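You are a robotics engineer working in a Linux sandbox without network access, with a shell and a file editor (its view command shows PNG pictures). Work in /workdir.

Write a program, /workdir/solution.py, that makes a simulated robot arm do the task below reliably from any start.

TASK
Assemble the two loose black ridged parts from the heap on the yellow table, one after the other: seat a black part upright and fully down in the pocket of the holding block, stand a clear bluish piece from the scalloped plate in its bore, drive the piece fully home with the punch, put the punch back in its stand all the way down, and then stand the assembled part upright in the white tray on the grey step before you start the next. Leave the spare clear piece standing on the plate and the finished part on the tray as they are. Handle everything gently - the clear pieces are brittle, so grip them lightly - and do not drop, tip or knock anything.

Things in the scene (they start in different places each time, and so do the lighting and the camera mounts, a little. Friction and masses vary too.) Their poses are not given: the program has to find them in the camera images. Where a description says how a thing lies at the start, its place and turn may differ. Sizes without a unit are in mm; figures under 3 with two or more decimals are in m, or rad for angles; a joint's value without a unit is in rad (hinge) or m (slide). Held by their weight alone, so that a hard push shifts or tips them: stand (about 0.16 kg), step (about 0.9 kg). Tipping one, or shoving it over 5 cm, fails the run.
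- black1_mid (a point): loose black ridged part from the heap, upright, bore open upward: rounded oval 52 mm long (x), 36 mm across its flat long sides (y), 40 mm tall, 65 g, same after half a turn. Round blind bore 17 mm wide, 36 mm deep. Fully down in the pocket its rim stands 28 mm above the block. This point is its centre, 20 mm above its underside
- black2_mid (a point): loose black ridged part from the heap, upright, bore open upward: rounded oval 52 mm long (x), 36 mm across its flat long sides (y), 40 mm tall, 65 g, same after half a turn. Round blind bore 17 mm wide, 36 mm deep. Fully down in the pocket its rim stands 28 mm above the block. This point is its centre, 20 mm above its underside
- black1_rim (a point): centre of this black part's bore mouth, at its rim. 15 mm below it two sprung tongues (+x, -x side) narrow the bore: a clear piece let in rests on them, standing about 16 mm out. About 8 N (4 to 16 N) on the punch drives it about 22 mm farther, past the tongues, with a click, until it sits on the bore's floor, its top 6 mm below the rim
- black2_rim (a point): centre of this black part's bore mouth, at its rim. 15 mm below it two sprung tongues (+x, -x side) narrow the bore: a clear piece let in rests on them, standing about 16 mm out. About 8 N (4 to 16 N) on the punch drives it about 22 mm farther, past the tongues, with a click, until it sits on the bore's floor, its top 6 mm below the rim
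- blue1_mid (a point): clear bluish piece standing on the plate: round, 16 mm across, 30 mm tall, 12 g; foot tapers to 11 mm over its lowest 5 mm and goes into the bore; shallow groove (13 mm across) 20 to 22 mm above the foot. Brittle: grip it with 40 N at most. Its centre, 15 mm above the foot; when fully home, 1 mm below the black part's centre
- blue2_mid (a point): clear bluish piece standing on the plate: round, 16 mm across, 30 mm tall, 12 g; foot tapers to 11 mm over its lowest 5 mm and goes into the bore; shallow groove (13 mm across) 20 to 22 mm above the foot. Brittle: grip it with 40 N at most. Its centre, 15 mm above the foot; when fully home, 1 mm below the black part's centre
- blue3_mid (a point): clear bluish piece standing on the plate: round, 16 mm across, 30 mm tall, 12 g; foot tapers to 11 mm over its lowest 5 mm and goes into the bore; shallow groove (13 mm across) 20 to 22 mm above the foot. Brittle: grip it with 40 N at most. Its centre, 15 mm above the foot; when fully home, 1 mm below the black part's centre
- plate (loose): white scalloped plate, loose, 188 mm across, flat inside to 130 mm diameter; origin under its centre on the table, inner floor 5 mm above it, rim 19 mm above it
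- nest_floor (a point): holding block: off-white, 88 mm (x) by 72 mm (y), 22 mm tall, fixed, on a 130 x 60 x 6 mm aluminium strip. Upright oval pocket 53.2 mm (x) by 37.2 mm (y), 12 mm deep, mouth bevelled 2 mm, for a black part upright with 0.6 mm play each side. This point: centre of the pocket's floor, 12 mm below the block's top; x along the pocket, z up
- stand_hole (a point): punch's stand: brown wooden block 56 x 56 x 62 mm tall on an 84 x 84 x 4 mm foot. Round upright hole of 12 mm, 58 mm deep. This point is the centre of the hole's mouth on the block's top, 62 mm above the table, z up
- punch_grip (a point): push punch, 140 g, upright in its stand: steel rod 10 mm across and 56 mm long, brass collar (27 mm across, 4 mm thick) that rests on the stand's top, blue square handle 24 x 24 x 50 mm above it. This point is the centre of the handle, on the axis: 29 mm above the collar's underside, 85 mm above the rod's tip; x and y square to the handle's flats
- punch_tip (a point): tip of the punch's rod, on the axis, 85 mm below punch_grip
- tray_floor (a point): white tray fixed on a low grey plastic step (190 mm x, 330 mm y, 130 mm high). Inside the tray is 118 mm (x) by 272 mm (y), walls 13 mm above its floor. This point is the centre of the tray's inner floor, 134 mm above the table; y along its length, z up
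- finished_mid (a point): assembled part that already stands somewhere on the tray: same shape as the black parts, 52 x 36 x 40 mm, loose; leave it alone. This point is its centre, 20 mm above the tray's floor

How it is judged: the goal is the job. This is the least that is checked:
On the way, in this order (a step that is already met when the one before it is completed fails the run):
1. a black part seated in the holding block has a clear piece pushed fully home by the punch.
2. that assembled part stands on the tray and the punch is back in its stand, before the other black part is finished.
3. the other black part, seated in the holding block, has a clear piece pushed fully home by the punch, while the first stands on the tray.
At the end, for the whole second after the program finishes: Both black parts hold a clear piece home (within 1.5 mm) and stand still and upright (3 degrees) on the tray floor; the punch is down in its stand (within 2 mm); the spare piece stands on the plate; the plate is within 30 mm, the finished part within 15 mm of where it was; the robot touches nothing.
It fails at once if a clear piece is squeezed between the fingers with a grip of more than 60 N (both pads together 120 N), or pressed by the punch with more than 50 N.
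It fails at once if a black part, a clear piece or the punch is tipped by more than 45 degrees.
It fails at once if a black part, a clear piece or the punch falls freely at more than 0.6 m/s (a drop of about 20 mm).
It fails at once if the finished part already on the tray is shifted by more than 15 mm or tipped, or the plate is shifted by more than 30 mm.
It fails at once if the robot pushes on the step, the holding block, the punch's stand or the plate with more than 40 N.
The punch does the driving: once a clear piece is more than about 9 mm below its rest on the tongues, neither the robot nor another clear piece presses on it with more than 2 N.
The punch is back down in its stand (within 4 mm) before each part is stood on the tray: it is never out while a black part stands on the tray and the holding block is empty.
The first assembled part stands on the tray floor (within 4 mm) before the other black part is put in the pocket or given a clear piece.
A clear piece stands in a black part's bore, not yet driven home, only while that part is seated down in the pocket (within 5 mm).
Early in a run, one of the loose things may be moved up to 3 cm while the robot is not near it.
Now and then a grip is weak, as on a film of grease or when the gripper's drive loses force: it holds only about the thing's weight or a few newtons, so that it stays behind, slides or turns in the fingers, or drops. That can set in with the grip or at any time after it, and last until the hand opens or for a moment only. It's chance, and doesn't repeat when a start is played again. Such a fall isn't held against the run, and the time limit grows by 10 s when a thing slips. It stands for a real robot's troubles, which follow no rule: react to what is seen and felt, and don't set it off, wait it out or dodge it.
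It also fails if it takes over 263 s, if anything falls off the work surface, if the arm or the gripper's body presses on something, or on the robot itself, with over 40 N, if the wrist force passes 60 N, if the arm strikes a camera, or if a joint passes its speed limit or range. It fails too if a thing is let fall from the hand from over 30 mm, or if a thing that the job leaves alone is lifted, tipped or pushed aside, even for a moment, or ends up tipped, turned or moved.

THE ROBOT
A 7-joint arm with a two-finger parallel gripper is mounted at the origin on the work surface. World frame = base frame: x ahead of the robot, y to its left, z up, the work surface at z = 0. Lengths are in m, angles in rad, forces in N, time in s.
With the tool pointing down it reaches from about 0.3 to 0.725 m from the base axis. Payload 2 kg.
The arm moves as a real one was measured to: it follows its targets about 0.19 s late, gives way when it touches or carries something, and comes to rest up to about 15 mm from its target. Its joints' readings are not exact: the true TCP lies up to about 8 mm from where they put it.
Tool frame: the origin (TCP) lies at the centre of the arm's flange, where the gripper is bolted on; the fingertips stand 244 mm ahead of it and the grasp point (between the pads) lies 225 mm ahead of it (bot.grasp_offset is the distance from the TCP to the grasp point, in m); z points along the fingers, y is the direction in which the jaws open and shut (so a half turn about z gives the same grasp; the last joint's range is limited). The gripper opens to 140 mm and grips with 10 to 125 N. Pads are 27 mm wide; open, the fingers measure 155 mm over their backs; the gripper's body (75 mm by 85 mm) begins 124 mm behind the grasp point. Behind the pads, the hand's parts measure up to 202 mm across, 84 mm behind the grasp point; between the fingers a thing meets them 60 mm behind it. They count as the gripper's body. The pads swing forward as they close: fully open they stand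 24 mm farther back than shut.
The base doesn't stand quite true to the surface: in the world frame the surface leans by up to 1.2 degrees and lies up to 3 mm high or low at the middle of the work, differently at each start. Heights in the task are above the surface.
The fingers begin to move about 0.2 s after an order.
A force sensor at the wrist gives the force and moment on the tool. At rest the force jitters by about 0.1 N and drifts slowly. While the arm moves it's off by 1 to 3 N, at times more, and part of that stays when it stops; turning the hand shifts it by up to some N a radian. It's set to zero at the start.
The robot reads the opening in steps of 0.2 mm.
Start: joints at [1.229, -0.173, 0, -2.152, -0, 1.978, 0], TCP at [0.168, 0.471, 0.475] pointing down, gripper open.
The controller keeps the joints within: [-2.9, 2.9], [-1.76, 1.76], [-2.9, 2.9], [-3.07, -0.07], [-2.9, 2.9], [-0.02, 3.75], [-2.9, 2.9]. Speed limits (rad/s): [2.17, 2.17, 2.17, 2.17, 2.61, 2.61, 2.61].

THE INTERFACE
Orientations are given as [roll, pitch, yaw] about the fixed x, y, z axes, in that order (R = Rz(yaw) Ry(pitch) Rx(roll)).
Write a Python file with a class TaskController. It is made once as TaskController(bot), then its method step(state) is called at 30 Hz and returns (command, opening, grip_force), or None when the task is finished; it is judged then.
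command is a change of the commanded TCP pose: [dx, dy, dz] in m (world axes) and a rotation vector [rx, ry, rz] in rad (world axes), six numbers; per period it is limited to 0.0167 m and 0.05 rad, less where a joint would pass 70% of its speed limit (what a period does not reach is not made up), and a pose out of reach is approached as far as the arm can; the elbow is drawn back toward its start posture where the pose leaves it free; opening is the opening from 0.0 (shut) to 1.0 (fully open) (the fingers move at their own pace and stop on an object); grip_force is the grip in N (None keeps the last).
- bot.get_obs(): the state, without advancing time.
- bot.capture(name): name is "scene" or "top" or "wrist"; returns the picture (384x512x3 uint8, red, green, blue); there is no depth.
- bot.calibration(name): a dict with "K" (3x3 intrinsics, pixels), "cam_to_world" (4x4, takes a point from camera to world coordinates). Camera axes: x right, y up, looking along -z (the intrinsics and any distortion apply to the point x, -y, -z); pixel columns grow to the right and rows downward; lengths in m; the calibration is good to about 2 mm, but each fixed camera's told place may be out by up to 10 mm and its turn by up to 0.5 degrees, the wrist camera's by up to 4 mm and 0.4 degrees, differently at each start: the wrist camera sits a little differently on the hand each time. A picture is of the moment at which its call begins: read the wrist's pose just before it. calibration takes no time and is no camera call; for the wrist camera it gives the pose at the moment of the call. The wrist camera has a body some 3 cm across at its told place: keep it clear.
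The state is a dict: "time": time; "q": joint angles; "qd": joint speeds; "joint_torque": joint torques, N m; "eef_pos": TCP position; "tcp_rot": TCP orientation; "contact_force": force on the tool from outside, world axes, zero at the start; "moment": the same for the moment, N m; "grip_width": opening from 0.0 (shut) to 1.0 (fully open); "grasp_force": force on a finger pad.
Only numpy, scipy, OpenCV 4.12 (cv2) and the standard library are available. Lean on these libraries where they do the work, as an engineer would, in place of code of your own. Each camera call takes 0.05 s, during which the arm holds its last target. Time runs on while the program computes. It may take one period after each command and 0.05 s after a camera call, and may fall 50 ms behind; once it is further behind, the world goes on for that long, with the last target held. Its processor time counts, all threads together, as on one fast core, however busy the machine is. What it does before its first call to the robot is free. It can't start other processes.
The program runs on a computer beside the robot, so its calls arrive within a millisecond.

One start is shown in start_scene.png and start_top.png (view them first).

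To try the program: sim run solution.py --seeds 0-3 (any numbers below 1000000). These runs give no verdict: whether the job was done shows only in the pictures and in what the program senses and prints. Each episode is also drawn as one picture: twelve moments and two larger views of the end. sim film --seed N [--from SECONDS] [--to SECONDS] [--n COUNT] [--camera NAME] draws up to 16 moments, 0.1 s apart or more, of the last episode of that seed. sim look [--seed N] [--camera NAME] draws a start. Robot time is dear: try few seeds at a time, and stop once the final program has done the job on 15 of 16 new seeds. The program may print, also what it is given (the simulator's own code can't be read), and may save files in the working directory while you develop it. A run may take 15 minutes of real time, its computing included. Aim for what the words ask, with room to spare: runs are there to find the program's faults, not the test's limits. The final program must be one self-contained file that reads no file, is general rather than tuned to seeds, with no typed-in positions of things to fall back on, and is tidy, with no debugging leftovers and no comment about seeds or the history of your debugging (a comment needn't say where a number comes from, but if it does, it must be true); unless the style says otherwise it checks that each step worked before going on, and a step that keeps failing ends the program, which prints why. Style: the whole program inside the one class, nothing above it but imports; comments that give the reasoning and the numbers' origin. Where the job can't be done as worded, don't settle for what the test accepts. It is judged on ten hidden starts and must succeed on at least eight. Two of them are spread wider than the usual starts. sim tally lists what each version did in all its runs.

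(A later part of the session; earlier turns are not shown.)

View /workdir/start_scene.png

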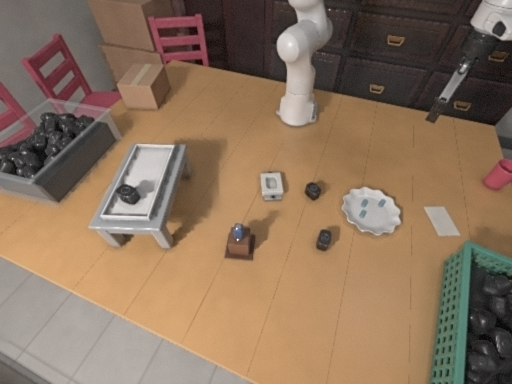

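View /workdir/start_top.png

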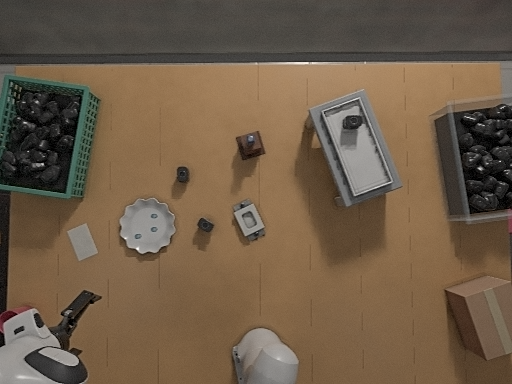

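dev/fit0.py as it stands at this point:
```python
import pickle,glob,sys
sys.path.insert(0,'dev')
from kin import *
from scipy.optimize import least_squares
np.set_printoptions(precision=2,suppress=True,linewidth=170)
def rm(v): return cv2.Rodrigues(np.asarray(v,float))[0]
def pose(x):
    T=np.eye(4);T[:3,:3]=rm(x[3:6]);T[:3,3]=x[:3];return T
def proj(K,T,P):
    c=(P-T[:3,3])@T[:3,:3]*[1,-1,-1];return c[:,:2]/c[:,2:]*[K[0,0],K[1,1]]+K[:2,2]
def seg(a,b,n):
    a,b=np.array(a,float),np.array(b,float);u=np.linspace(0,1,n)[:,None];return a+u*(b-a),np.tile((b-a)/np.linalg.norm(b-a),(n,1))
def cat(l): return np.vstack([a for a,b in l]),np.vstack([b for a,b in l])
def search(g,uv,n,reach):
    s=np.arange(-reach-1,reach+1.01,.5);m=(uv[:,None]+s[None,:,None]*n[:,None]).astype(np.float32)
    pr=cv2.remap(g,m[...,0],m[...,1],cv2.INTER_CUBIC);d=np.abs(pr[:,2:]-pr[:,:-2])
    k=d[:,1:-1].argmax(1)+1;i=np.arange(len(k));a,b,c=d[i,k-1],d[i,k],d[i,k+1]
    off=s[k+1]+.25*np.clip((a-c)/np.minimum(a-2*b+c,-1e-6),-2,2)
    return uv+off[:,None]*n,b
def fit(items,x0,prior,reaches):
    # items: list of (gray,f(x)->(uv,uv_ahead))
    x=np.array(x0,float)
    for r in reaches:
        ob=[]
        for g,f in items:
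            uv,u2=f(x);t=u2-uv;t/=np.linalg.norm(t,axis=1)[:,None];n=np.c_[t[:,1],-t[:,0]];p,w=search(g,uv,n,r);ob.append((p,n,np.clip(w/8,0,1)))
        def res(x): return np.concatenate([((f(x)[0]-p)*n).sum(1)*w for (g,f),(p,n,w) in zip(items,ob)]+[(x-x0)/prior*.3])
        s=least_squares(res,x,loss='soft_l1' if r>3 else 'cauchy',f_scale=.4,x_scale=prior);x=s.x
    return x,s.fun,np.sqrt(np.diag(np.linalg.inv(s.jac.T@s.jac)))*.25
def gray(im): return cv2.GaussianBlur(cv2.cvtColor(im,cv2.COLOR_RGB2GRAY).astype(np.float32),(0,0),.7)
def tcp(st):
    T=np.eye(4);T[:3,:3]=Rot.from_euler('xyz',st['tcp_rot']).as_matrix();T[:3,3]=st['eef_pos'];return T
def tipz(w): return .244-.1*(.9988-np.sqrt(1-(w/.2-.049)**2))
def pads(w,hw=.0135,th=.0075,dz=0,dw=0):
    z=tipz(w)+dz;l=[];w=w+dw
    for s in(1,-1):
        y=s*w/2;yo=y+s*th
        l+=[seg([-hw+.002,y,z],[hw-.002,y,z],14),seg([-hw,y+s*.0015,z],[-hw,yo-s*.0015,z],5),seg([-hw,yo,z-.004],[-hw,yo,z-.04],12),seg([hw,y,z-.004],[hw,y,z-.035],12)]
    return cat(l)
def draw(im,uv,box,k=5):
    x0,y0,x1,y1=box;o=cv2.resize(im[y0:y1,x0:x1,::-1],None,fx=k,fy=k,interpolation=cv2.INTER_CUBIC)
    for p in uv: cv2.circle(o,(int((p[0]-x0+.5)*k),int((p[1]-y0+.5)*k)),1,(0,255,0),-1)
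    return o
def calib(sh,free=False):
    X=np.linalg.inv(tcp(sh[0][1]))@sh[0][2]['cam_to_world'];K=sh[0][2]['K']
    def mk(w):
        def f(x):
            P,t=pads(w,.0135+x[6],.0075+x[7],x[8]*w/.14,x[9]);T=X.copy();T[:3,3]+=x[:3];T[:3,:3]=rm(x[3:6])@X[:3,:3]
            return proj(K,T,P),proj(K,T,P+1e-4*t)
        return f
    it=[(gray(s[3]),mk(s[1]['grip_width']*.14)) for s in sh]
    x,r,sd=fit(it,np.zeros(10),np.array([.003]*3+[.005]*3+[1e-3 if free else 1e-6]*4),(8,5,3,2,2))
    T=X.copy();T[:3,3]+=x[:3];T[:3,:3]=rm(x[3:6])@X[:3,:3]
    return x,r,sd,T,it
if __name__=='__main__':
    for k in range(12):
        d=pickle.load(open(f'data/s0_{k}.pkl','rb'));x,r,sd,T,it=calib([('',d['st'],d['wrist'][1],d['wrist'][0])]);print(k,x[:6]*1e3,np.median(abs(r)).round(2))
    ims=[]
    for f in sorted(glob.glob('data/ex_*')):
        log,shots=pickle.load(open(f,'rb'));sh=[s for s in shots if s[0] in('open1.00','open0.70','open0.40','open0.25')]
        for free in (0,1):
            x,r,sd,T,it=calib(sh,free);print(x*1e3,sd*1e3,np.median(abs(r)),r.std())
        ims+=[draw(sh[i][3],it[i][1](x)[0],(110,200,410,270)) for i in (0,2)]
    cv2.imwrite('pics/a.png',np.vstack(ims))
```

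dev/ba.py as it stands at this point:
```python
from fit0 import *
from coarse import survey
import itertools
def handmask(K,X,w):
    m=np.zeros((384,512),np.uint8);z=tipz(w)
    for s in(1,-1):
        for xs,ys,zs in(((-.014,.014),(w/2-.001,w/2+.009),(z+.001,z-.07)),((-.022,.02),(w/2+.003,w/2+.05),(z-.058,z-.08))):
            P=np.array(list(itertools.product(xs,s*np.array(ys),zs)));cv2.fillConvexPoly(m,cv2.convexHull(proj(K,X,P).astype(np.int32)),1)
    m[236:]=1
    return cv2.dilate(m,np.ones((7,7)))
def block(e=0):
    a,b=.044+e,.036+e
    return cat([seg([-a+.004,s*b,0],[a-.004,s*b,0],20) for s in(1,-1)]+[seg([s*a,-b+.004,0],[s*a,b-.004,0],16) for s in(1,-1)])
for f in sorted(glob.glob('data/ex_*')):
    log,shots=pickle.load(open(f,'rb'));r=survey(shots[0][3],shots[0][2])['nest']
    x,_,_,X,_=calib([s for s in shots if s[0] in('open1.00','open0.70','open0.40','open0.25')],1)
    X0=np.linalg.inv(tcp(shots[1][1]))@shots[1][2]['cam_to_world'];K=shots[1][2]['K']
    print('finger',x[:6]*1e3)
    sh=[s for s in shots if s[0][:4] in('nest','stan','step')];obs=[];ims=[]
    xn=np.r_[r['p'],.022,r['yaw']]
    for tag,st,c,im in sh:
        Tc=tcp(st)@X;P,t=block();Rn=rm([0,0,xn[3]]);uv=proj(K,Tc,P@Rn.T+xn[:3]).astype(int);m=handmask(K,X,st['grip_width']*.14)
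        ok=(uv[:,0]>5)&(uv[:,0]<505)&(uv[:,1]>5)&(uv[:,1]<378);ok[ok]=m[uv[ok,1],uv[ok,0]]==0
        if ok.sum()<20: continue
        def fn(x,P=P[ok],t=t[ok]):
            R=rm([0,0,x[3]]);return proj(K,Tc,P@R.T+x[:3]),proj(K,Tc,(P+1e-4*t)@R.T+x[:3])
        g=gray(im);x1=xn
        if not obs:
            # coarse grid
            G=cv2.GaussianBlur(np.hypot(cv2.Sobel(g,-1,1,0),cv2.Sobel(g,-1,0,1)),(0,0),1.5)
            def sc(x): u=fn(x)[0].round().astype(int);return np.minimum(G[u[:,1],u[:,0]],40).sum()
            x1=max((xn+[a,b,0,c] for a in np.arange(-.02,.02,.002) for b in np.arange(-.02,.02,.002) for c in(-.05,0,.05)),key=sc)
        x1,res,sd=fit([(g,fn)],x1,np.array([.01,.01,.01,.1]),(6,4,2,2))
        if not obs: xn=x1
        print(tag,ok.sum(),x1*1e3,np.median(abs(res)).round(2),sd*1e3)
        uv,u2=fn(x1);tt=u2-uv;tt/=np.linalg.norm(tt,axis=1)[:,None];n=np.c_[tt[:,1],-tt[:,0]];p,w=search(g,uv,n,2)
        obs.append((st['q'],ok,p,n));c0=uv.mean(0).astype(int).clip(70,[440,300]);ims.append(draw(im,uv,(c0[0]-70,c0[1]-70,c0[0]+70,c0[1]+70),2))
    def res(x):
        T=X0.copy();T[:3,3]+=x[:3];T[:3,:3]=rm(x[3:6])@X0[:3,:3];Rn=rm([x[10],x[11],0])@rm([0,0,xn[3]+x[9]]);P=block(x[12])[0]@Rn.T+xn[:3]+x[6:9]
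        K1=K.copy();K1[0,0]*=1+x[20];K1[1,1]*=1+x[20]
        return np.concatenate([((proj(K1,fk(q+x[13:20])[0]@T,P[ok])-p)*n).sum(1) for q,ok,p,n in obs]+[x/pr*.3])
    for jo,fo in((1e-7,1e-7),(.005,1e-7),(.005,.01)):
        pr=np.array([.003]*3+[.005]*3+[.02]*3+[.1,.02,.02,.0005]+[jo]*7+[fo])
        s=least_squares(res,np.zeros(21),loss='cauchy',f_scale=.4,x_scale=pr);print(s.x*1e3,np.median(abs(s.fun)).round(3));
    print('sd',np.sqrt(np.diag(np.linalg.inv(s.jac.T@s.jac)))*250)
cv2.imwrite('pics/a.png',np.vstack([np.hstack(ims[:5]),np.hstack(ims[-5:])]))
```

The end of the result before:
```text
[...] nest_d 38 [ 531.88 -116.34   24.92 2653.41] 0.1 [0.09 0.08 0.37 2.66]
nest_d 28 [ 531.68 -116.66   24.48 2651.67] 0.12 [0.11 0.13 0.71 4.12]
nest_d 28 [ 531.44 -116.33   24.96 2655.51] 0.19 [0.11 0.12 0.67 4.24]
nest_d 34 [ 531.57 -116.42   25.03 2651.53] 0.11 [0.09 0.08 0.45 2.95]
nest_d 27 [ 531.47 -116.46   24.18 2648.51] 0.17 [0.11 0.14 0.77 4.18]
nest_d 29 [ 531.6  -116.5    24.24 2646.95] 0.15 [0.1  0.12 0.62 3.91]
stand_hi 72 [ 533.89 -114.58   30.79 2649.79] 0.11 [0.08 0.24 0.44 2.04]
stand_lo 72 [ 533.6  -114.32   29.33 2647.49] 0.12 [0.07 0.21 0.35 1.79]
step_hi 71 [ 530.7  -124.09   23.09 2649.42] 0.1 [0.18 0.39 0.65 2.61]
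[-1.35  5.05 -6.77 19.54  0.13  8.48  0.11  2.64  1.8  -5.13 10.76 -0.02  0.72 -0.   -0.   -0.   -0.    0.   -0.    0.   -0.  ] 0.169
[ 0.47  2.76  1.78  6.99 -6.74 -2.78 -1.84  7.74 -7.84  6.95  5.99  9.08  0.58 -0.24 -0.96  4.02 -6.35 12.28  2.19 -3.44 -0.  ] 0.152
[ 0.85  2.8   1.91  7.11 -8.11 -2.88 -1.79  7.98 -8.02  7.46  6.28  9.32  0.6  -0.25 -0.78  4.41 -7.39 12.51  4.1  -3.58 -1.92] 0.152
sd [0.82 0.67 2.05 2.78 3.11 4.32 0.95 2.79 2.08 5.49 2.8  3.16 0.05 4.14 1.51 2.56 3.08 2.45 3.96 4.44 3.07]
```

```bash
cd /workdir; cat > dev/t.py <<'E'
from fit0 import *
for f in sorted(glob.glob('data/ex_*')):
    log,shots=pickle.load(open(f,'rb'))
    for tag,st,c,im in shots[1::3]:
        X=np.linalg.inv(tcp(st))@c['cam_to_world'];print(tag,X[:3,3]*1e3,Rot.from_matrix(X[:3,:3]).as_rotvec()*1e3,st['q'],st['eef_pos']*1e3)
E
python3 dev/t.py
```

View /workdir/pics/a.png

```text
open1.00 [-67.26  -0.68  19.61] [ 2115.86 -2115.13  -214.14] [ 1.23 -0.17 -0.   -2.15  0.    1.98 -0.  ] [167.37 470.46 474.34]
open0.25 [-67.26  -0.68  19.6 ] [ 2115.84 -2115.12  -214.16] [ 1.23 -0.17  0.   -2.15  0.    1.98 -0.  ] [167.36 470.45 474.31]
plate_hi [-67.26  -0.68  19.61] [ 2115.85 -2115.14  -214.14] [ 0.92 -0.07 -0.12 -2.18 -0.    2.1   0.79] [363.33 370.96 419.25]
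black_lo [-67.26  -0.68  19.61] [ 2115.84 -2115.14  -214.13] [ 0.62 -0.08 -0.1  -2.51 -0.04  2.4   0.55] [397.19 225.13 310.94]
nest_y [-67.26  -0.68  19.61] [ 2115.85 -2115.14  -214.14] [-0.03  0.23  0.04 -2.16 -0.    2.36 -1.46] [561.54  10.48 291.22]
nest_d [-67.26  -0.68  19.61] [ 2115.85 -2115.13  -214.15] [-0.02  0.23  0.04 -2.14 -0.01  2.36  0.04] [568.02   9.61 297.02]
nest_d [-67.26  -0.68  19.61] [ 2115.85 -2115.13  -214.15] [ 0.02  0.21  0.02 -2.17 -0.01  2.37  0.04] [557.04  20.13 296.04]
nest_d [-67.26  -0.68  19.61] [ 2115.84 -2115.16  -214.14] [ 0.01  0.21 -0.   -2.16 -0.01  2.37  0.02] [561.9    6.59 301.85]
stand_hi [-67.26  -0.69  19.6 ] [ 2115.84 -2115.14  -214.17] [-0.09  0.48 -0.04 -1.38  0.    1.87 -0.11] [695.53 -86.48 438.04]
open1.00 [-67.26  -0.68  19.61] [ 2115.86 -2115.13  -214.15] [ 1.23 -0.17 -0.   -2.15 -0.    1.98 -0.  ] [167.37 470.45 474.34]
open0.25 [-67.26  -0.68  19.61] [ 2115.85 -2115.14  -214.15] [ 1.23 -0.17 -0.   -2.15 -0.    1.98 -0.  ] [167.37 470.44 474.32]
plate_hi [-67.26  -0.68  19.6 ] [ 2115.83 -2115.15  -214.16] [ 0.87  0.16 -0.16 -1.9   0.01  2.05  0.7 ] [448.2  391.29 418.69]
black_lo [-67.26  -0.68  19.61] [ 2115.84 -2115.15  -214.15] [ 0.35 -0.09 -0.13 -2.52 -0.04  2.41  0.26] [442.69  97.56 311.16]
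nest_y [-67.26  -0.68  19.61] [ 2115.84 -2115.15  -214.14] [-0.23  0.18  0.03 -2.22  0.01  2.38 -1.68] [ 532.63 -107.42  291.52]
nest_d [-67.26  -0.68  19.61] [ 2115.85 -2115.14  -214.15] [-0.23  0.19  0.03 -2.2   0.    2.38 -0.18] [ 538.97 -108.21  297.14]
nest_d [-67.26  -0.68  19.61] [ 2115.84 -2115.13  -214.15] [-0.2   0.16  0.02 -2.24  0.    2.39 -0.19] [530.39 -97.58 295.94]
nest_d [-67.26  -0.68  19.61] [ 2115.85 -2115.14  -214.16] [-0.2   0.16 -0.   -2.23  0.    2.39 -0.2 ] [ 532.26 -111.36  301.96]
stand_hi [-67.26  -0.68  19.61] [ 2115.86 -2115.14  -214.14] [ 0.03  0.03  0.13 -2.01  0.    2.06  0.15] [555.26  85.24 437.63]
```

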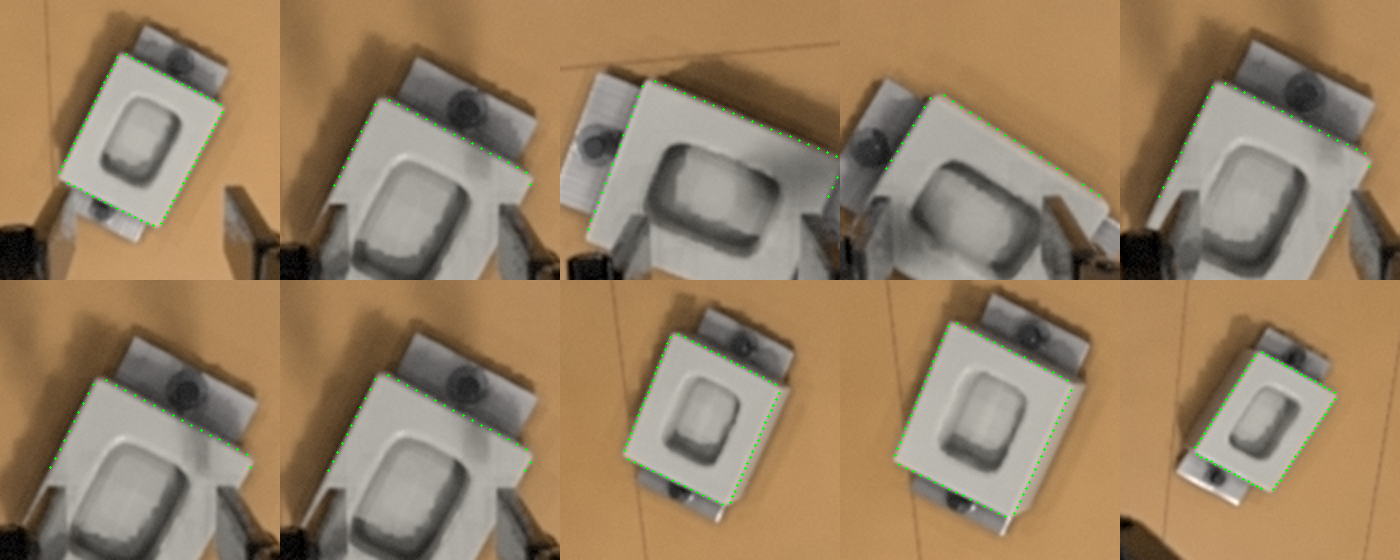

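```bash
cd /workdir; python3 - <<'E'
s=open('dev/fit0.py').read()
s=s.replace("def gray(im): return cv2.GaussianBlur(cv2.cvtColor(im,cv2.COLOR_RGB2GRAY).astype(np.float32),(0,0),.7)","def gray(im): return cv2.GaussianBlur(255*(cv2.cvtColor(im.astype(np.float32),cv2.COLOR_RGB2GRAY)/255)**2.2,(0,0),.7)").replace("np.clip(w/8,0,1)","np.clip(w/5,0,1)")
open('dev/fit0.py','w').write(s)
E
python3 dev/fit0.py | tail -4; python3 dev/ba.py | grep -v nest_d
```

```text
[-5.49 -2.69  4.03  0.75 18.8   6.25 -0.   -0.    0.    0.  ] [0.37 0.34 0.18 1.38 1.87 0.96 0.   0.   0.   0.  ] 0.3340950259314435 0.9362356703064163
[-2.16 -2.6   1.01  0.64  5.5   4.21 -0.88 -0.6  -1.04  0.66] [0.37 0.28 0.63 1.08 2.1  0.75 0.04 0.05 0.45 0.09] 0.11088306580473456 0.3776527692140367
[ -2.24  -2.16   3.65 -13.7    2.44   3.99  -0.    -0.     0.     0.  ] [0.34 0.4  0.16 1.61 1.68 0.95 0.   0.   0.   0.  ] 0.3156016159363986 0.9811097327700542
[-2.3   1.84  2.46  3.77  5.05  3.01 -0.75 -0.82 -0.21  0.65] [0.34 0.28 0.61 1.14 1.99 0.69 0.04 0.05 0.41 0.11] 0.1469902371315152 0.4494468093338611
finger [-2.16 -2.6   1.01  0.64  5.5   4.21]
nest_hi 68 [576.84 -12.17  25.14 442.21] 0.08 [0.11 0.07 0.42 1.93]
nest_lo 29 [575.48  -9.92  24.9  444.63] 0.09 [0.96 0.35 8.28 2.7 ]
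nest_y 58 [575.48  -9.3   22.36 442.25] 0.1 [0.05 0.05 0.24 1.49]
nest_y 25 [575.32 -10.08  24.59 446.1 ] 0.05 [1.35 1.23 8.16 2.46]
nest_y 29 [575.45  -9.86  24.88 444.85] 0.19 [0.96 0.39 8.28 2.99]
stand_hi 72 [577.74 -14.16  24.26 436.11] 0.28 [0.15 0.18 0.71 2.79]
stand_lo 72 [576.89 -13.01  22.68 436.45] 0.23 [0.11 0.15 0.45 2.28]
step_hi 47 [569.28  -1.16  17.92 437.71] 0.19 [0.21 0.76 1.08 6.51]
[-0.33  1.   -2.94 17.31 -4.92 10.04 -1.46  2.14 -0.18 -4.57 36.19 24.85  0.35 -0.   -0.   -0.    0.    0.    0.    0.    0.  ] 0.187
[-0.51 -3.79  0.09 -4.56 -5.39  0.14  0.46  4.92 -2.74 -3.63 36.02 20.3   0.53 -0.18 -1.01 -0.1   2.35 15.13  0.47  0.51  0.  ] 0.185
[-0.81 -3.59 -0.51 -3.75 -4.61  0.23  0.33  4.96 -2.8  -3.4  35.98 21.24  0.5  -0.18 -0.59  0.07  3.23 14.75 -0.92  0.6   2.93] 0.189
sd [0.51 0.78 1.94 3.25 1.74 3.25 0.84 3.04 1.87 5.57 4.5  4.49 0.06 4.13 1.64 2.7  2.43 2.44 2.64 3.26 3.87]
finger [-2.3   1.84  2.46  3.77  5.05  3.01]
nest_hi 71 [ 532.9  -118.92   25.82 2650.54] 0.07 [0.1  0.06 0.41 2.04]
nest_lo 27 [ 532.35 -116.55   23.39 2652.56] 0.14 [0.09 0.11 0.8  3.  ]
nest_y 41 [ 531.86 -115.66   22.38 2654.7 ] 0.08 [0.06 0.07 0.38 2.24]
nest_y 27 [ 532.36 -115.25   25.53 2650.32] 0.1 [0.51 0.78 8.29 2.47]
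nest_y 34 [ 532.26 -116.5    24.15 2650.65] 0.15 [0.1  0.09 0.44 3.18]
stand_hi 72 [ 534.24 -116.06   28.63 2648.66] 0.09 [0.08 0.23 0.42 1.89]
stand_lo 72 [ 533.82 -115.46   28.07 2647.55] 0.1 [0.07 0.2  0.33 1.68]
step_hi 71 [ 531.35 -122.3    20.72 2648.86] 0.09 [0.18 0.38 0.63 2.61]
[-1.89  4.76 -8.26 19.    2.12  8.22  0.03  2.84  5.15 -5.47  9.15 -0.67  0.47 -0.   -0.   -0.   -0.    0.   -0.    0.   -0.  ] 0.168
[-0.23  2.5   1.79  6.81 -3.39 -2.45 -2.52  6.87 -5.04  4.25  3.31  7.83  0.26 -0.21 -1.4   2.26 -5.9  11.37  0.07 -3.01 -0.  ] 0.143
[ 0.19  2.52  2.03  6.84 -4.75 -2.57 -2.4   7.   -5.14  4.57  3.29  7.67  0.28 -0.21 -1.11  2.46 -6.85 11.66  2.1  -3.16 -2.7 ] 0.144
sd [0.67 0.62 1.98 2.61 2.53 4.04 0.91 2.68 1.99 5.26 2.57 3.   0.05 4.14 1.47 2.28 2.56 2.33 3.2  4.12 2.74]
```

```bash
cd /workdir; (cat dev/coarse.py | sed '/^if __name__/,$d'; sed -n '2,/^def plot/p' dev/kin.py | sed '$d'; cat <<'E'
import pickle,os,time
Kq=np.array([40,30,50,25,35,25,10.]);Kx=np.array([400,400,400,15,15,15.]);Dq=np.array([4,6,5,5,3,2,1.]);Dx=np.array([37,37,37,2,2,2.])
F0=np.array([.85,1.1,.82,.75,.8,.65,.32])
def rv(R): return cv2.Rodrigues(R)[0].ravel()
def rm(v): return cv2.Rodrigues(np.asarray(v,float))[0]
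class C:
    def __init__(s,st):
        s.P=dict(lead=.055,v0=.003,ea=.0035,eb=.001,ec=.0035,ed=.0045,ee=.005,vn=1.2,ks=.14,e1=.0005,ma=.2,mx=6.3,mr=.065,phi=.9,kp=.85);T,_=fk(st['q']);s.cp=T[:3,3].copy();s.cR=T[:3,:3].copy();s.h=[(s.cp.copy(),s.cR.copy())]*6;s.b=np.array([0,-.55,0,.55,0,.1,0]);s.V=np.zeros(6);s.k=0
E
sed -n '/def __call__/,/return d/p' dev/ctl2.py; cat <<'E'
class TaskController:
    def __init__(s,bot):
        s.bot=bot; s.g=None; s.log=[]; s.shots=[]; s.open=1.0
    def step(s,st):
        s.st=st
        if s.g is None:
            s.x=np.r_[st['eef_pos'],0,0,st['tcp_rot'][2]]; s.g=s.main(); s.c=C(st)
        try: next(s.g)
        except StopIteration:
            pickle.dump((s.log,s.shots),open('/workdir/data/e2_%d.pkl'%(time.time()*1000%1e7),'wb')); return None
        R=rm([*s.x[3:5],0])@Rot.from_euler('xyz',[np.pi,0,s.x[5]]).as_matrix()
        c=s.c(st,s.x[:3].copy(),R)
        s.log.append((st,s.x[:3].copy(),R,s.c.cp.copy(),s.c.cR.copy(),s.c.b.copy()))
        return c,s.open,20
    def move(s,x,v=0.25):
        x0=s.x.copy();x=np.array(x,float);d=x-x0
        T=max(1.875*np.linalg.norm(d[:3])/(v*1.3),1.875*np.linalg.norm(d[3:])/1.15,np.sqrt(5.8*np.linalg.norm(d[:3])/1.0),0.4); n=int(T*30)
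        for i in range(1,n+1):
            u=i/n; s.x=x0+u**3*(10-15*u+6*u*u)*d; yield
    def wait(s,T):
        for i in range(int(T*30)): yield
    def shot(s,tag,cam='wrist'):
        st=s.bot.get_obs(); c=s.bot.calibration(cam); s.shots.append((tag,st,c,s.bot.capture(cam)))
    def look(s,x,tag):
        yield from s.move(x); yield from s.wait(.5); s.shot(tag)
    def main(s):
        s.shot('top','top'); r=survey(s.shots[0][3],s.shots[0][2])
        bl=[b for b in r['black'] if b['p'][0]>.3]
        for o in (1,.7,.4,.25):
            s.open=o; yield from s.wait(.7); s.shot('open%.2f'%o)
        s.open=.7
        def over(p,z,y,o=.05): return np.r_[p+o*np.array([np.cos(y),np.sin(y)]),z,0,0,y]
        for name,b,h in (('plate',r['plate'],.035),('black',bl[0],.04),('black2',bl[1],.04),('stand',r['stand'],.116),('nest',r['nest'],.022)):
            yield from s.move(np.r_[s.x[:2],max(s.x[2],.41),s.x[3:]])
            y=(b['yaw']+np.pi/2)%np.pi-np.pi/2 if name!='plate' else .5
            yield from s.look(over(b['p'],.41,y,.06),name+'_hi')
            yield from s.look(over(b['p'],.244+h+.025,y,0),name+'_lo')
        p=r['nest']['p'];c=over(p,.33,0)
        yield from s.look(c,'nest_c')
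        for ax,d in enumerate((.04,.04,.04,.08,.08,.2)):
            for sg in (1,-1):
                yield from s.look(c+np.eye(6)[ax]*d*sg,'nest_o%d%+d'%(ax,sg)); yield from s.look(c,'nest_b%d%+d'%(ax,sg))
        for y in (1.4,0,-1.4):
            for z in (.42,.32):
                yield from s.look(over(p,z,y),'nest_y%.1f_%.2f'%(y,z))
E
) > dev/ex2.py; sim run dev/ex2.py --seeds 2-3; ls data | grep e2
```

```text
seed 2: ran (61.65 s, 0.22 s of it while the program computed)
  peaks (forces smoothed over 0.04 s; joint_speed as a share of its limit): {'wrist_N': 2.98, 'joint_speed': 0.61}
seed 3: ran (62.36 s, 0.19 s of it while the program computed)
  peaks (forces smoothed over 0.04 s; joint_speed as a share of its limit): {'wrist_N': 3.13, 'joint_speed': 0.53}
seed 2 drawn, picture: /workdir/pics/film_16_2.png
seed 3 drawn, picture: /workdir/pics/film_16_3.png
2 run
e2_988788.pkl
e2_989098.pkl
```

```bash
cd /workdir; cat > dev/t.py <<'E'
from fit0 import *
ser=[]
for f in sorted(glob.glob('data/e2_*')):
    log,shots=pickle.load(open(f,'rb'));E=[]
    for k,l in enumerate(log):
        T=tcp(l[0]);p,R=log[max(k-4,0)][1:3];E.append(np.r_[T[:3,3]+.235*T[:3,2]-p-.235*R[:,2],cv2.Rodrigues(T[:3,:3]@R.T)[0].ravel()]*1e3)
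    E=np.array(E);t=np.array([l[0]['time'] for l in log])
    ser+=[('pos',t,np.clip(E[:,:3].T,-4,4)),('rot',t,np.clip(E[:,3:].T,-15,15)),('b',t,np.array([l[5] for l in log]).T),('F',t,np.array([l[0]['contact_force'] for l in log]).T)]
    print(np.array([E[np.argmin(abs(t-s[1]['time']))] for s in shots[5:]]).std(0))
plot(ser,'pics/a.png')
E
python3 dev/t.py
python3 - <<'E'
s=open('/workdir/dev/ba.py').read()
s=s.replace("data/ex_*","data/e2_*").replace("in('nest','stan','step')","in('nest',)")
open('/workdir/dev/ba2.py','w').write(s)
E
python3 dev/ba2.py | sed 's/\] 0\.\([0-9]*\) \[.*/] 0.\1/'; python3 dev/t.py >/dev/null
```

View /workdir/pics/a.png

```text
[0.69 0.56 0.3  1.33 2.39 1.77]
[0.65 0.64 0.31 1.51 2.18 2.08]
finger [-3.02  1.09  0.43 -1.33  5.32 -4.13]
nest_hi 72 [ 459.91  -88.12   21.04 2729.87] 0.06
nest_lo 44 [ 459.44  -85.55   20.95 2730.22] 0.07
nest_c 72 [ 459.64  -86.13   20.93 2730.91] 0.07
nest_o0+1 72 [ 459.63  -86.32   20.29 2730.41] 0.06
nest_b0+1 72 [ 459.61  -86.13   20.87 2731.  ] 0.08
nest_o0-1 66 [ 459.39  -85.92   21.31 2732.69] 0.08
nest_b0-1 72 [ 459.64  -86.15   20.88 2731.37] 0.09
nest_o1+1 72 [ 459.91  -85.73   21.08 2729.73] 0.06
nest_b1+1 72 [ 459.66  -86.14   20.84 2731.01] 0.07
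nest_o1-1 72 [ 459.28  -86.46   20.56 2732.21] 0.09
nest_b1-1 72 [ 459.61  -86.15   20.84 2732.39] 0.06
nest_o2+1 72 [ 459.89  -86.78   21.08 2730.02] 0.06
nest_b2+1 72 [ 459.59  -86.17   20.86 2731.35] 0.07
nest_o2-1 72 [ 459.38  -85.52   20.44 2732.54] 0.1
nest_b2-1 72 [ 459.63  -86.14   20.77 2731.06] 0.07
nest_o3+1 72 [ 459.37  -86.26   20.62 2730.26] 0.07
nest_b3+1 72 [ 459.63  -86.16   20.93 2731.47] 0.06
nest_o3-1 72 [ 459.89  -86.04   20.86 2732.22] 0.09
nest_b3-1 72 [ 459.65  -86.09   20.84 2731.25] 0.08
nest_o4+1 72 [ 459.55  -86.54   20.75 2730.99] 0.05
nest_b4+1 72 [ 459.66  -86.12   21.04 2730.75] 0.09
nest_o4-1 72 [ 459.73  -85.72   20.87 2731.75] 0.07
nest_b4-1 72 [ 459.62  -86.14   20.85 2730.09] 0.07
nest_o5+1 72 [ 459.6   -85.97   20.88 2731.14] 0.11
nest_b5+1 72 [ 459.61  -86.1    20.82 2731.42] 0.07
nest_o5-1 72 [ 459.63  -86.27   20.87 2731.31] 0.06
nest_b5-1 72 [ 459.62  -86.13   20.89 2731.09] 0.05
nest_y1.4_0.42 72 [ 459.4   -86.26   21.99 2729.75] 0.05
nest_y1.4_0.32 72 [ 459.28  -84.81   21.43 2732.11] 0.07
nest_y0.0_0.42 72 [ 460.16  -87.62   21.43 2728.55] 0.06
nest_y0.0_0.32 72 [ 459.57  -86.01   20.68 2731.59] 0.07
nest_y-1.4_0.42 72 [ 459.06  -89.17   20.83 2729.71] 0.1
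nest_y-1.4_0.32 72 [ 458.71  -86.86   20.31 2731.82] 0.08
[-1.79  5.37  1.09 14.1  -2.93 -0.76 -1.41  2.05 -2.73 -2.04 28.66  0.85  0.23 -0.    0.   -0.   -0.    0.   -0.   -0.   -0.  ] 0.117
[-2.58  0.75 -0.67 -2.95  1.15 -4.84 -3.63  6.89 -0.49  4.57 18.79  5.04  0.09 -0.18 -1.97  3.57 -3.41 12.32 -4.5  -7.51  0.  ] 0.079
[-2.58  0.75 -0.8  -2.95  1.08 -4.84 -3.65  6.9  -0.52  4.58 18.84  5.25  0.09 -0.18 -1.84  3.57 -3.36 12.32 -4.52 -7.51  0.48] 0.079
sd [0.14 0.64 0.61 0.42 0.5  8.98 0.51 1.92 0.85 4.27 2.4  2.74 0.02 4.14 2.28 0.65 0.9  0.29 0.45 9.   1.87]
finger [0.55 1.37 1.93 5.65 1.72 0.81]
nest_hi 72 [478.86 -71.28  19.02  75.63] 0.07
nest_lo 44 [478.34 -69.27  18.64  78.43] 0.08
nest_c 72 [478.55 -70.09  18.76  77.27] 0.07
nest_o0+1 72 [478.38 -70.23  17.95  76.47] 0.04
nest_b0+1 72 [478.53 -70.13  18.77  77.53] 0.08
nest_o0-1 57 [478.39 -69.95  18.67  76.63] 0.06
nest_b0-1 72 [478.59 -70.09  18.7   77.45] 0.08
nest_o1+1 72 [478.78 -69.85  19.22  73.87] 0.07
nest_b1+1 72 [478.58 -70.08  18.71  77.02] 0.06
nest_o1-1 72 [478.36 -70.26  18.34  80.37] 0.08
nest_b1-1 72 [478.57 -70.13  18.72  77.08] 0.06
nest_o2+1 72 [478.74 -70.69  18.9   76.79] 0.06
nest_b2+1 72 [478.56 -70.12  18.69  77.2 ] 0.07
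nest_o2-1 72 [478.33 -69.54  18.68  78.12] 0.09
nest_b2-1 72 [478.53 -70.08  18.79  77.53] 0.09
nest_o3+1 72 [478.27 -70.27  18.62  76.47] 0.06
nest_b3+1 72 [478.56 -70.11  18.73  77.65] 0.07
nest_o3-1 72 [478.83 -69.9   18.92  78.72] 0.07
nest_b3-1 72 [478.59 -70.08  18.63  78.07] 0.08
nest_o4+1 72 [478.51 -70.55  18.67  77.66] 0.07
nest_b4+1 72 [478.6  -70.08  18.72  77.23] 0.07
nest_o4-1 72 [478.58 -69.66  18.83  77.15] 0.07
nest_b4-1 72 [478.56 -70.09  18.66  77.12] 0.06
nest_o5+1 72 [478.49 -69.95  18.85  78.56] 0.07
nest_b5+1 72 [478.56 -70.11  18.68  77.14] 0.08
nest_o5-1 72 [478.53 -70.22  18.91  76.35] 0.07
nest_b5-1 72 [478.58 -70.1   18.69  76.91] 0.06
nest_y1.4_0.42 72 [478.17 -70.55  19.21  75.18] 0.05
nest_y1.4_0.32 72 [478.1  -68.96  19.13  78.29] 0.07
nest_y0.0_0.42 72 [479.03 -71.49  19.17  76.07] 0.09
nest_y0.0_0.32 72 [478.5  -69.97  18.62  77.67] 0.08
nest_y-1.4_0.42 72 [478.26 -73.03  18.64  74.52] 0.05
nest_y-1.4_0.32 72 [477.83 -70.84  18.29  77.26] 0.07
[  0.83   5.56   2.81  20.16  -2.34   2.29  -1.36   1.18  -1.5   -0.11  12.45 -22.97   0.01  -0.     0.    -0.    -0.     0.    -0.     0.    -0.  ] 0.094
[  0.72   1.1    1.41   3.05  -1.01  -4.04  -3.73   5.86  -0.1    5.63   2.51 -19.37  -0.09  -0.17  -0.79   3.13  -2.19  12.22  -5.1   -4.73   0.  ] 0.063
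[  0.7    1.1    0.52   3.05  -1.5   -4.05  -3.79   5.88  -0.15   5.67   2.53 -18.36  -0.1   -0.17  -0.43   3.15  -2.09  12.23  -5.15  -4.74   3.18] 0.061
sd [0.13 0.39 0.59 0.41 0.49 5.55 0.41 2.   0.62 4.25 2.38 2.35 0.02 4.14 1.41 0.64 0.68 0.28 0.44 5.56 1.84]
```

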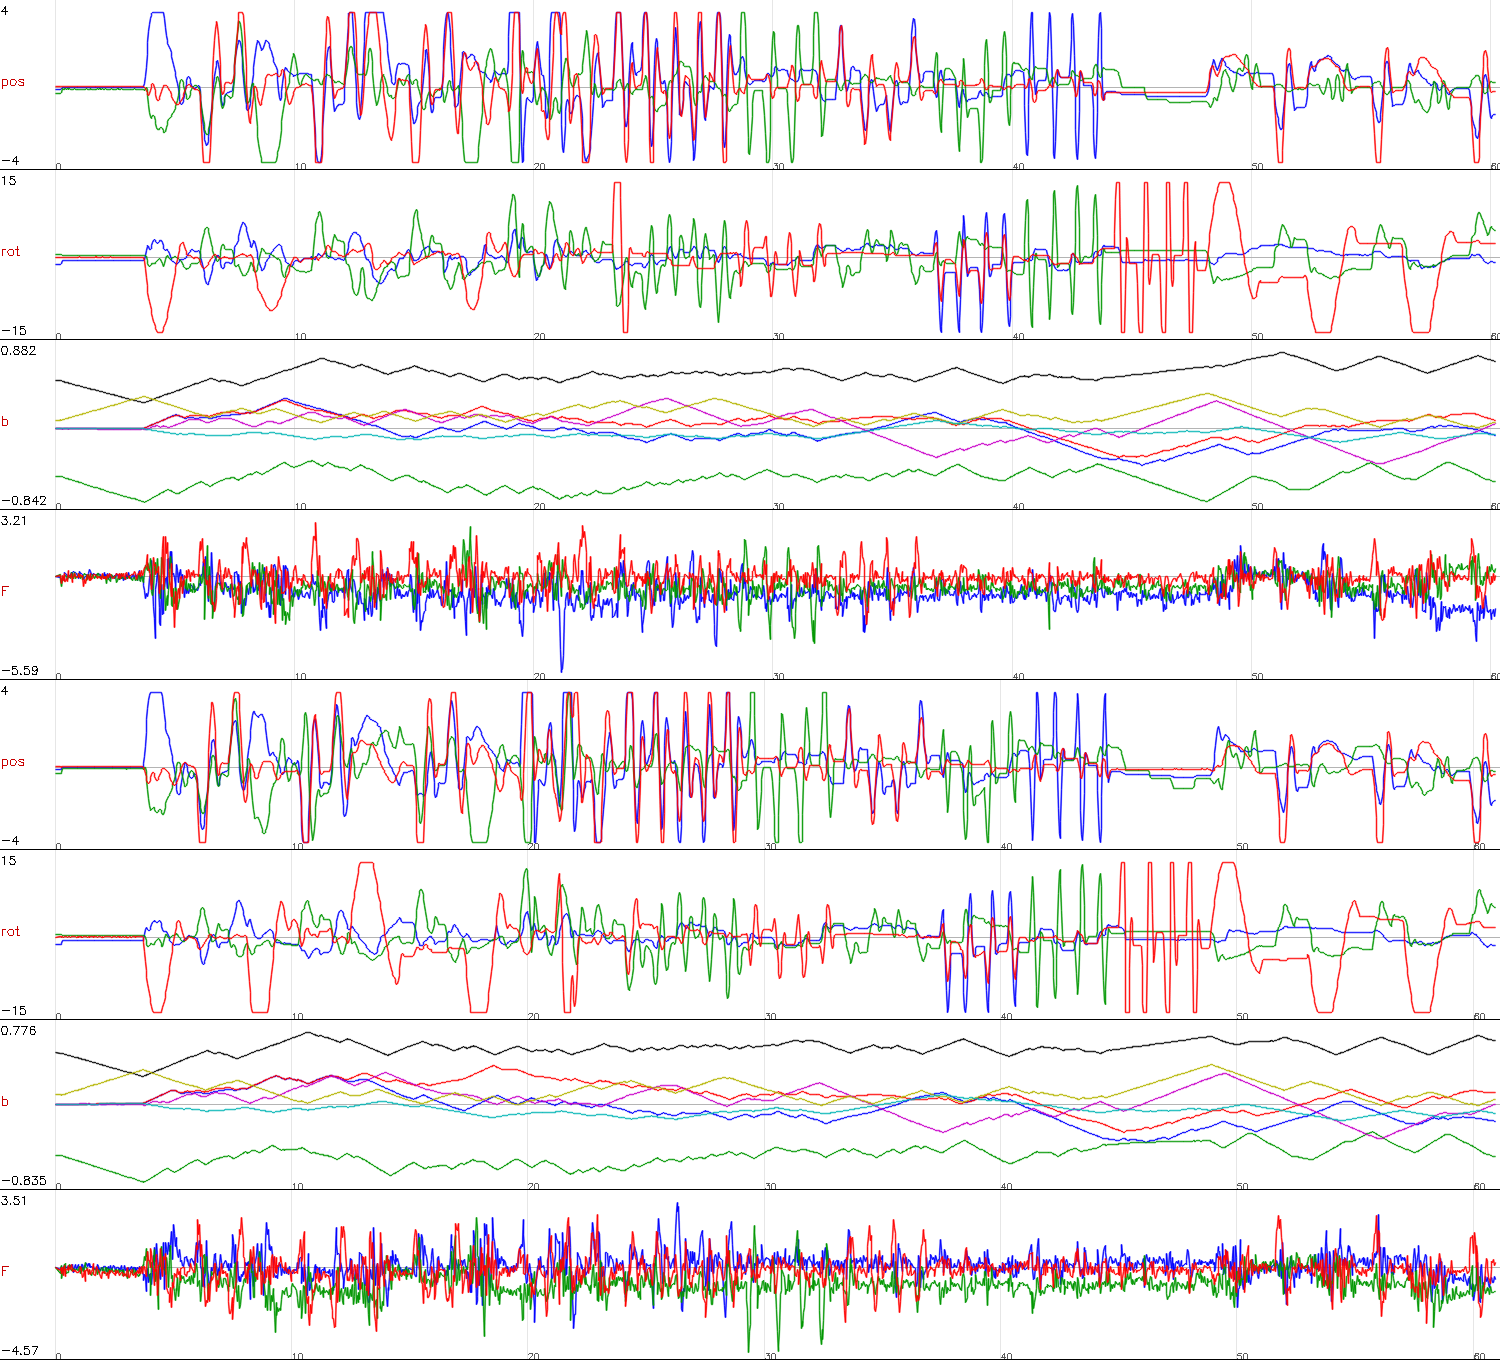

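```bash
cd /workdir; cat > dev/ba3.py <<'E'
src=open('dev/ba2.py').read();exec(src[:src.index("for f in sorted")])
def pads2(w,g):
    z=tipz(w)+g[3]+g[4]*w/.14;l=[];w=w+g[5];a,b=-.0127+g[0],.0127+g[1]
    for s in(1,-1):
        y=s*w/2;yo=y+s*(.0068+g[2])
        l+=[seg([a+.002,y,z],[b-.002,y,z],14),seg([a,y+s*.0015,z],[a,yo-s*.0015,z],5),seg([a,yo,z-.004],[a,yo,z-.04],12),seg([b,y,z-.004],[b,y,z-.035],12)]
    return cat(l)
runs=[]
for f in sorted(glob.glob('data/e[x2]_*')):
    log,shots=pickle.load(open(f,'rb'));r=survey(shots[0][3],shots[0][2])['nest']
    osh=[s for s in shots if s[0] in('open1.00','open0.70','open0.40','open0.25')]
    x,_,_,X,it=calib(osh,1);fo=[]
    for (g,fn),s in zip(it,osh):
        uv,u2=fn(x);tt=u2-uv;tt/=np.linalg.norm(tt,axis=1)[:,None];n=np.c_[tt[:,1],-tt[:,0]];p,w=search(g,uv,n,2);fo.append((s[1]['grip_width']*.14,p,n))
    X0=np.linalg.inv(tcp(shots[1][1]))@shots[1][2]['cam_to_world'];K=shots[1][2]['K']
    sh=[s for s in shots if s[0][:4] in('nest','stan','step')];sh.sort(key=lambda s:s[0]!='nest_hi');obs=[]
    xn=np.r_[r['p'],.022,r['yaw']]
    for tag,st,c,im in sh:
        if tag[:6] in('nest_b','nest_d'): continue
        Tc=tcp(st)@X;P,t=block();Rn=rm([0,0,xn[3]]);uv=proj(K,Tc,P@Rn.T+xn[:3]).astype(int);m=handmask(K,X,st['grip_width']*.14)
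        ok=(uv[:,0]>5)&(uv[:,0]<505)&(uv[:,1]>5)&(uv[:,1]<378);ok[ok]=m[uv[ok,1],uv[ok,0]]==0
        if ok.sum()<20: continue
        def fn(x,P=P[ok],t=t[ok]):
            R=rm([0,0,x[3]]);return proj(K,Tc,P@R.T+x[:3]),proj(K,Tc,(P+1e-4*t)@R.T+x[:3])
        g=gray(im);x1=xn
        if not obs:
            G=cv2.GaussianBlur(np.hypot(cv2.Sobel(g,-1,1,0),cv2.Sobel(g,-1,0,1)),(0,0),1.5)
            def sc(x): u=fn(x)[0].round().astype(int);return np.minimum(G[u[:,1],u[:,0]],40).sum()
            x1=max((xn+[a,b,0,c] for a in np.arange(-.02,.02,.002) for b in np.arange(-.02,.02,.002) for c in(-.05,0,.05)),key=sc)
        x1,res,sd=fit([(g,fn)],x1,np.array([.01,.01,.01,.1]),(6,4,2,2))
        if not obs: xn=x1
        uv,u2=fn(x1);tt=u2-uv;tt/=np.linalg.norm(tt,axis=1)[:,None];n=np.c_[tt[:,1],-tt[:,0]];p,w=search(g,uv,n,2)
        obs.append((st['q'],ok,p,n))
    runs.append((xn,obs,fo))
def res(z):
    o=[];dq=z[:7];g=z[7:13]
    for k,(xn,obs,fo) in enumerate(runs):
        x=z[13+13*k:26+13*k];T=X0.copy();T[:3,3]+=x[:3];T[:3,:3]=rm(x[3:6])@X0[:3,:3];Rn=rm([x[10],x[11],0])@rm([0,0,xn[3]+x[9]]);P=block(x[12])[0]@Rn.T+xn[:3]+x[6:9]
        o+=[((proj(K,fk(q+dq)[0]@T,P[ok])-p)*n).sum(1) for q,ok,p,n in obs]
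        o+=[((proj(K,T,pads2(w,g)[0])-p)*n).sum(1)*.6 for w,p,n in fo]
    return np.concatenate(o+[z/pr*.25])
pr=np.array([1e-7]+[.01]*6+[.001]*6+([.003]*3+[.004]*3+[.02]*3+[.1,.02,.02,.0005])*len(runs))
s=least_squares(res,np.zeros(len(pr)),loss='cauchy',f_scale=.3,x_scale=pr);sd=np.sqrt(np.diag(np.linalg.inv(s.jac.T@s.jac)))*200
print(s.x[:7]*1e3,sd[:7]);print(s.x[7:13]*1e3,sd[7:13]);print(s.x[13:].reshape(-1,13)*1e3,np.median(abs(s.fun)))
# lag
for f in sorted(glob.glob('data/e2_*')):
    log,shots=pickle.load(open(f,'rb'));P=np.array([l[1] for l in log]);Q=np.array([l[0]['eef_pos'] for l in log]);k=np.arange(len(P))
    print([(d,(np.array([np.interp(k-d,k,P[:,i]) for i in range(3)]).T-Q).std().round(5)) for d in(3,3.25,3.5,3.75,4,4.25,4.5)])
ims=[]
for f in sorted(glob.glob('data/e2_*')):
    log,shots=pickle.load(open(f,'rb'))
    for tag,st,c,im in shots:
        if tag in('black_hi','black2_hi','stand_hi'): ims.append(cv2.resize(im[85:175,215:305,::-1],None,fx=4,fy=4,interpolation=cv2.INTER_CUBIC))
        if tag in('black_lo','black2_lo','stand_lo','plate_lo','nest_lo'): ims.append(cv2.resize(im[165:255,215:305,::-1],None,fx=4,fy=4,interpolation=cv2.INTER_CUBIC))
cv2.imwrite('pics/a.png',np.vstack([np.hstack(ims[i:i+4]) for i in range(0,16,4)]))
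E
python3 dev/ba3.py
```

View /workdir/pics/a.png

```text
[-0.   -3.26  2.73 -3.16 11.96 -4.69 -9.1 ] [0.   0.6  0.35 0.34 0.15 0.24 0.42]
[-0.35 -0.23 -0.06  0.37 -1.37  0.72] [0.05 0.06 0.03 0.31 0.23 0.05]
[[ -2.69   0.67  -0.75  -2.71   1.33  -2.7   -3.27   6.44   0.1    3.64  17.33   3.83   0.12]
 [  0.76   0.92   1.55   3.45  -1.17   0.54  -3.42   5.64   0.41   5.39   2.38 -19.77  -0.06]
 [ -1.43  -2.51   0.63   1.01   0.15   3.77  -4.08   6.33  -2.74   4.3   12.35  12.21   0.18]
 [ -1.57   2.17   1.18   5.44  -0.88   3.1   -2.98   7.05  -1.84   6.38   2.58   3.9    0.2 ]] 0.08152455213655643
[(3, np.float64(0.00207)), (3.25, np.float64(0.00178)), (3.5, np.float64(0.00161)), (3.75, np.float64(0.0016)), (4, np.float64(0.00174)), (4.25, np.float64(0.00198)), (4.5, np.float64(0.00232))]
[(3, np.float64(0.00194)), (3.25, np.float64(0.00168)), (3.5, np.float64(0.00153)), (3.75, np.float64(0.00152)), (4, np.float64(0.00165)), (4.25, np.float64(0.00189)), (4.5, np.float64(0.0022))]
```

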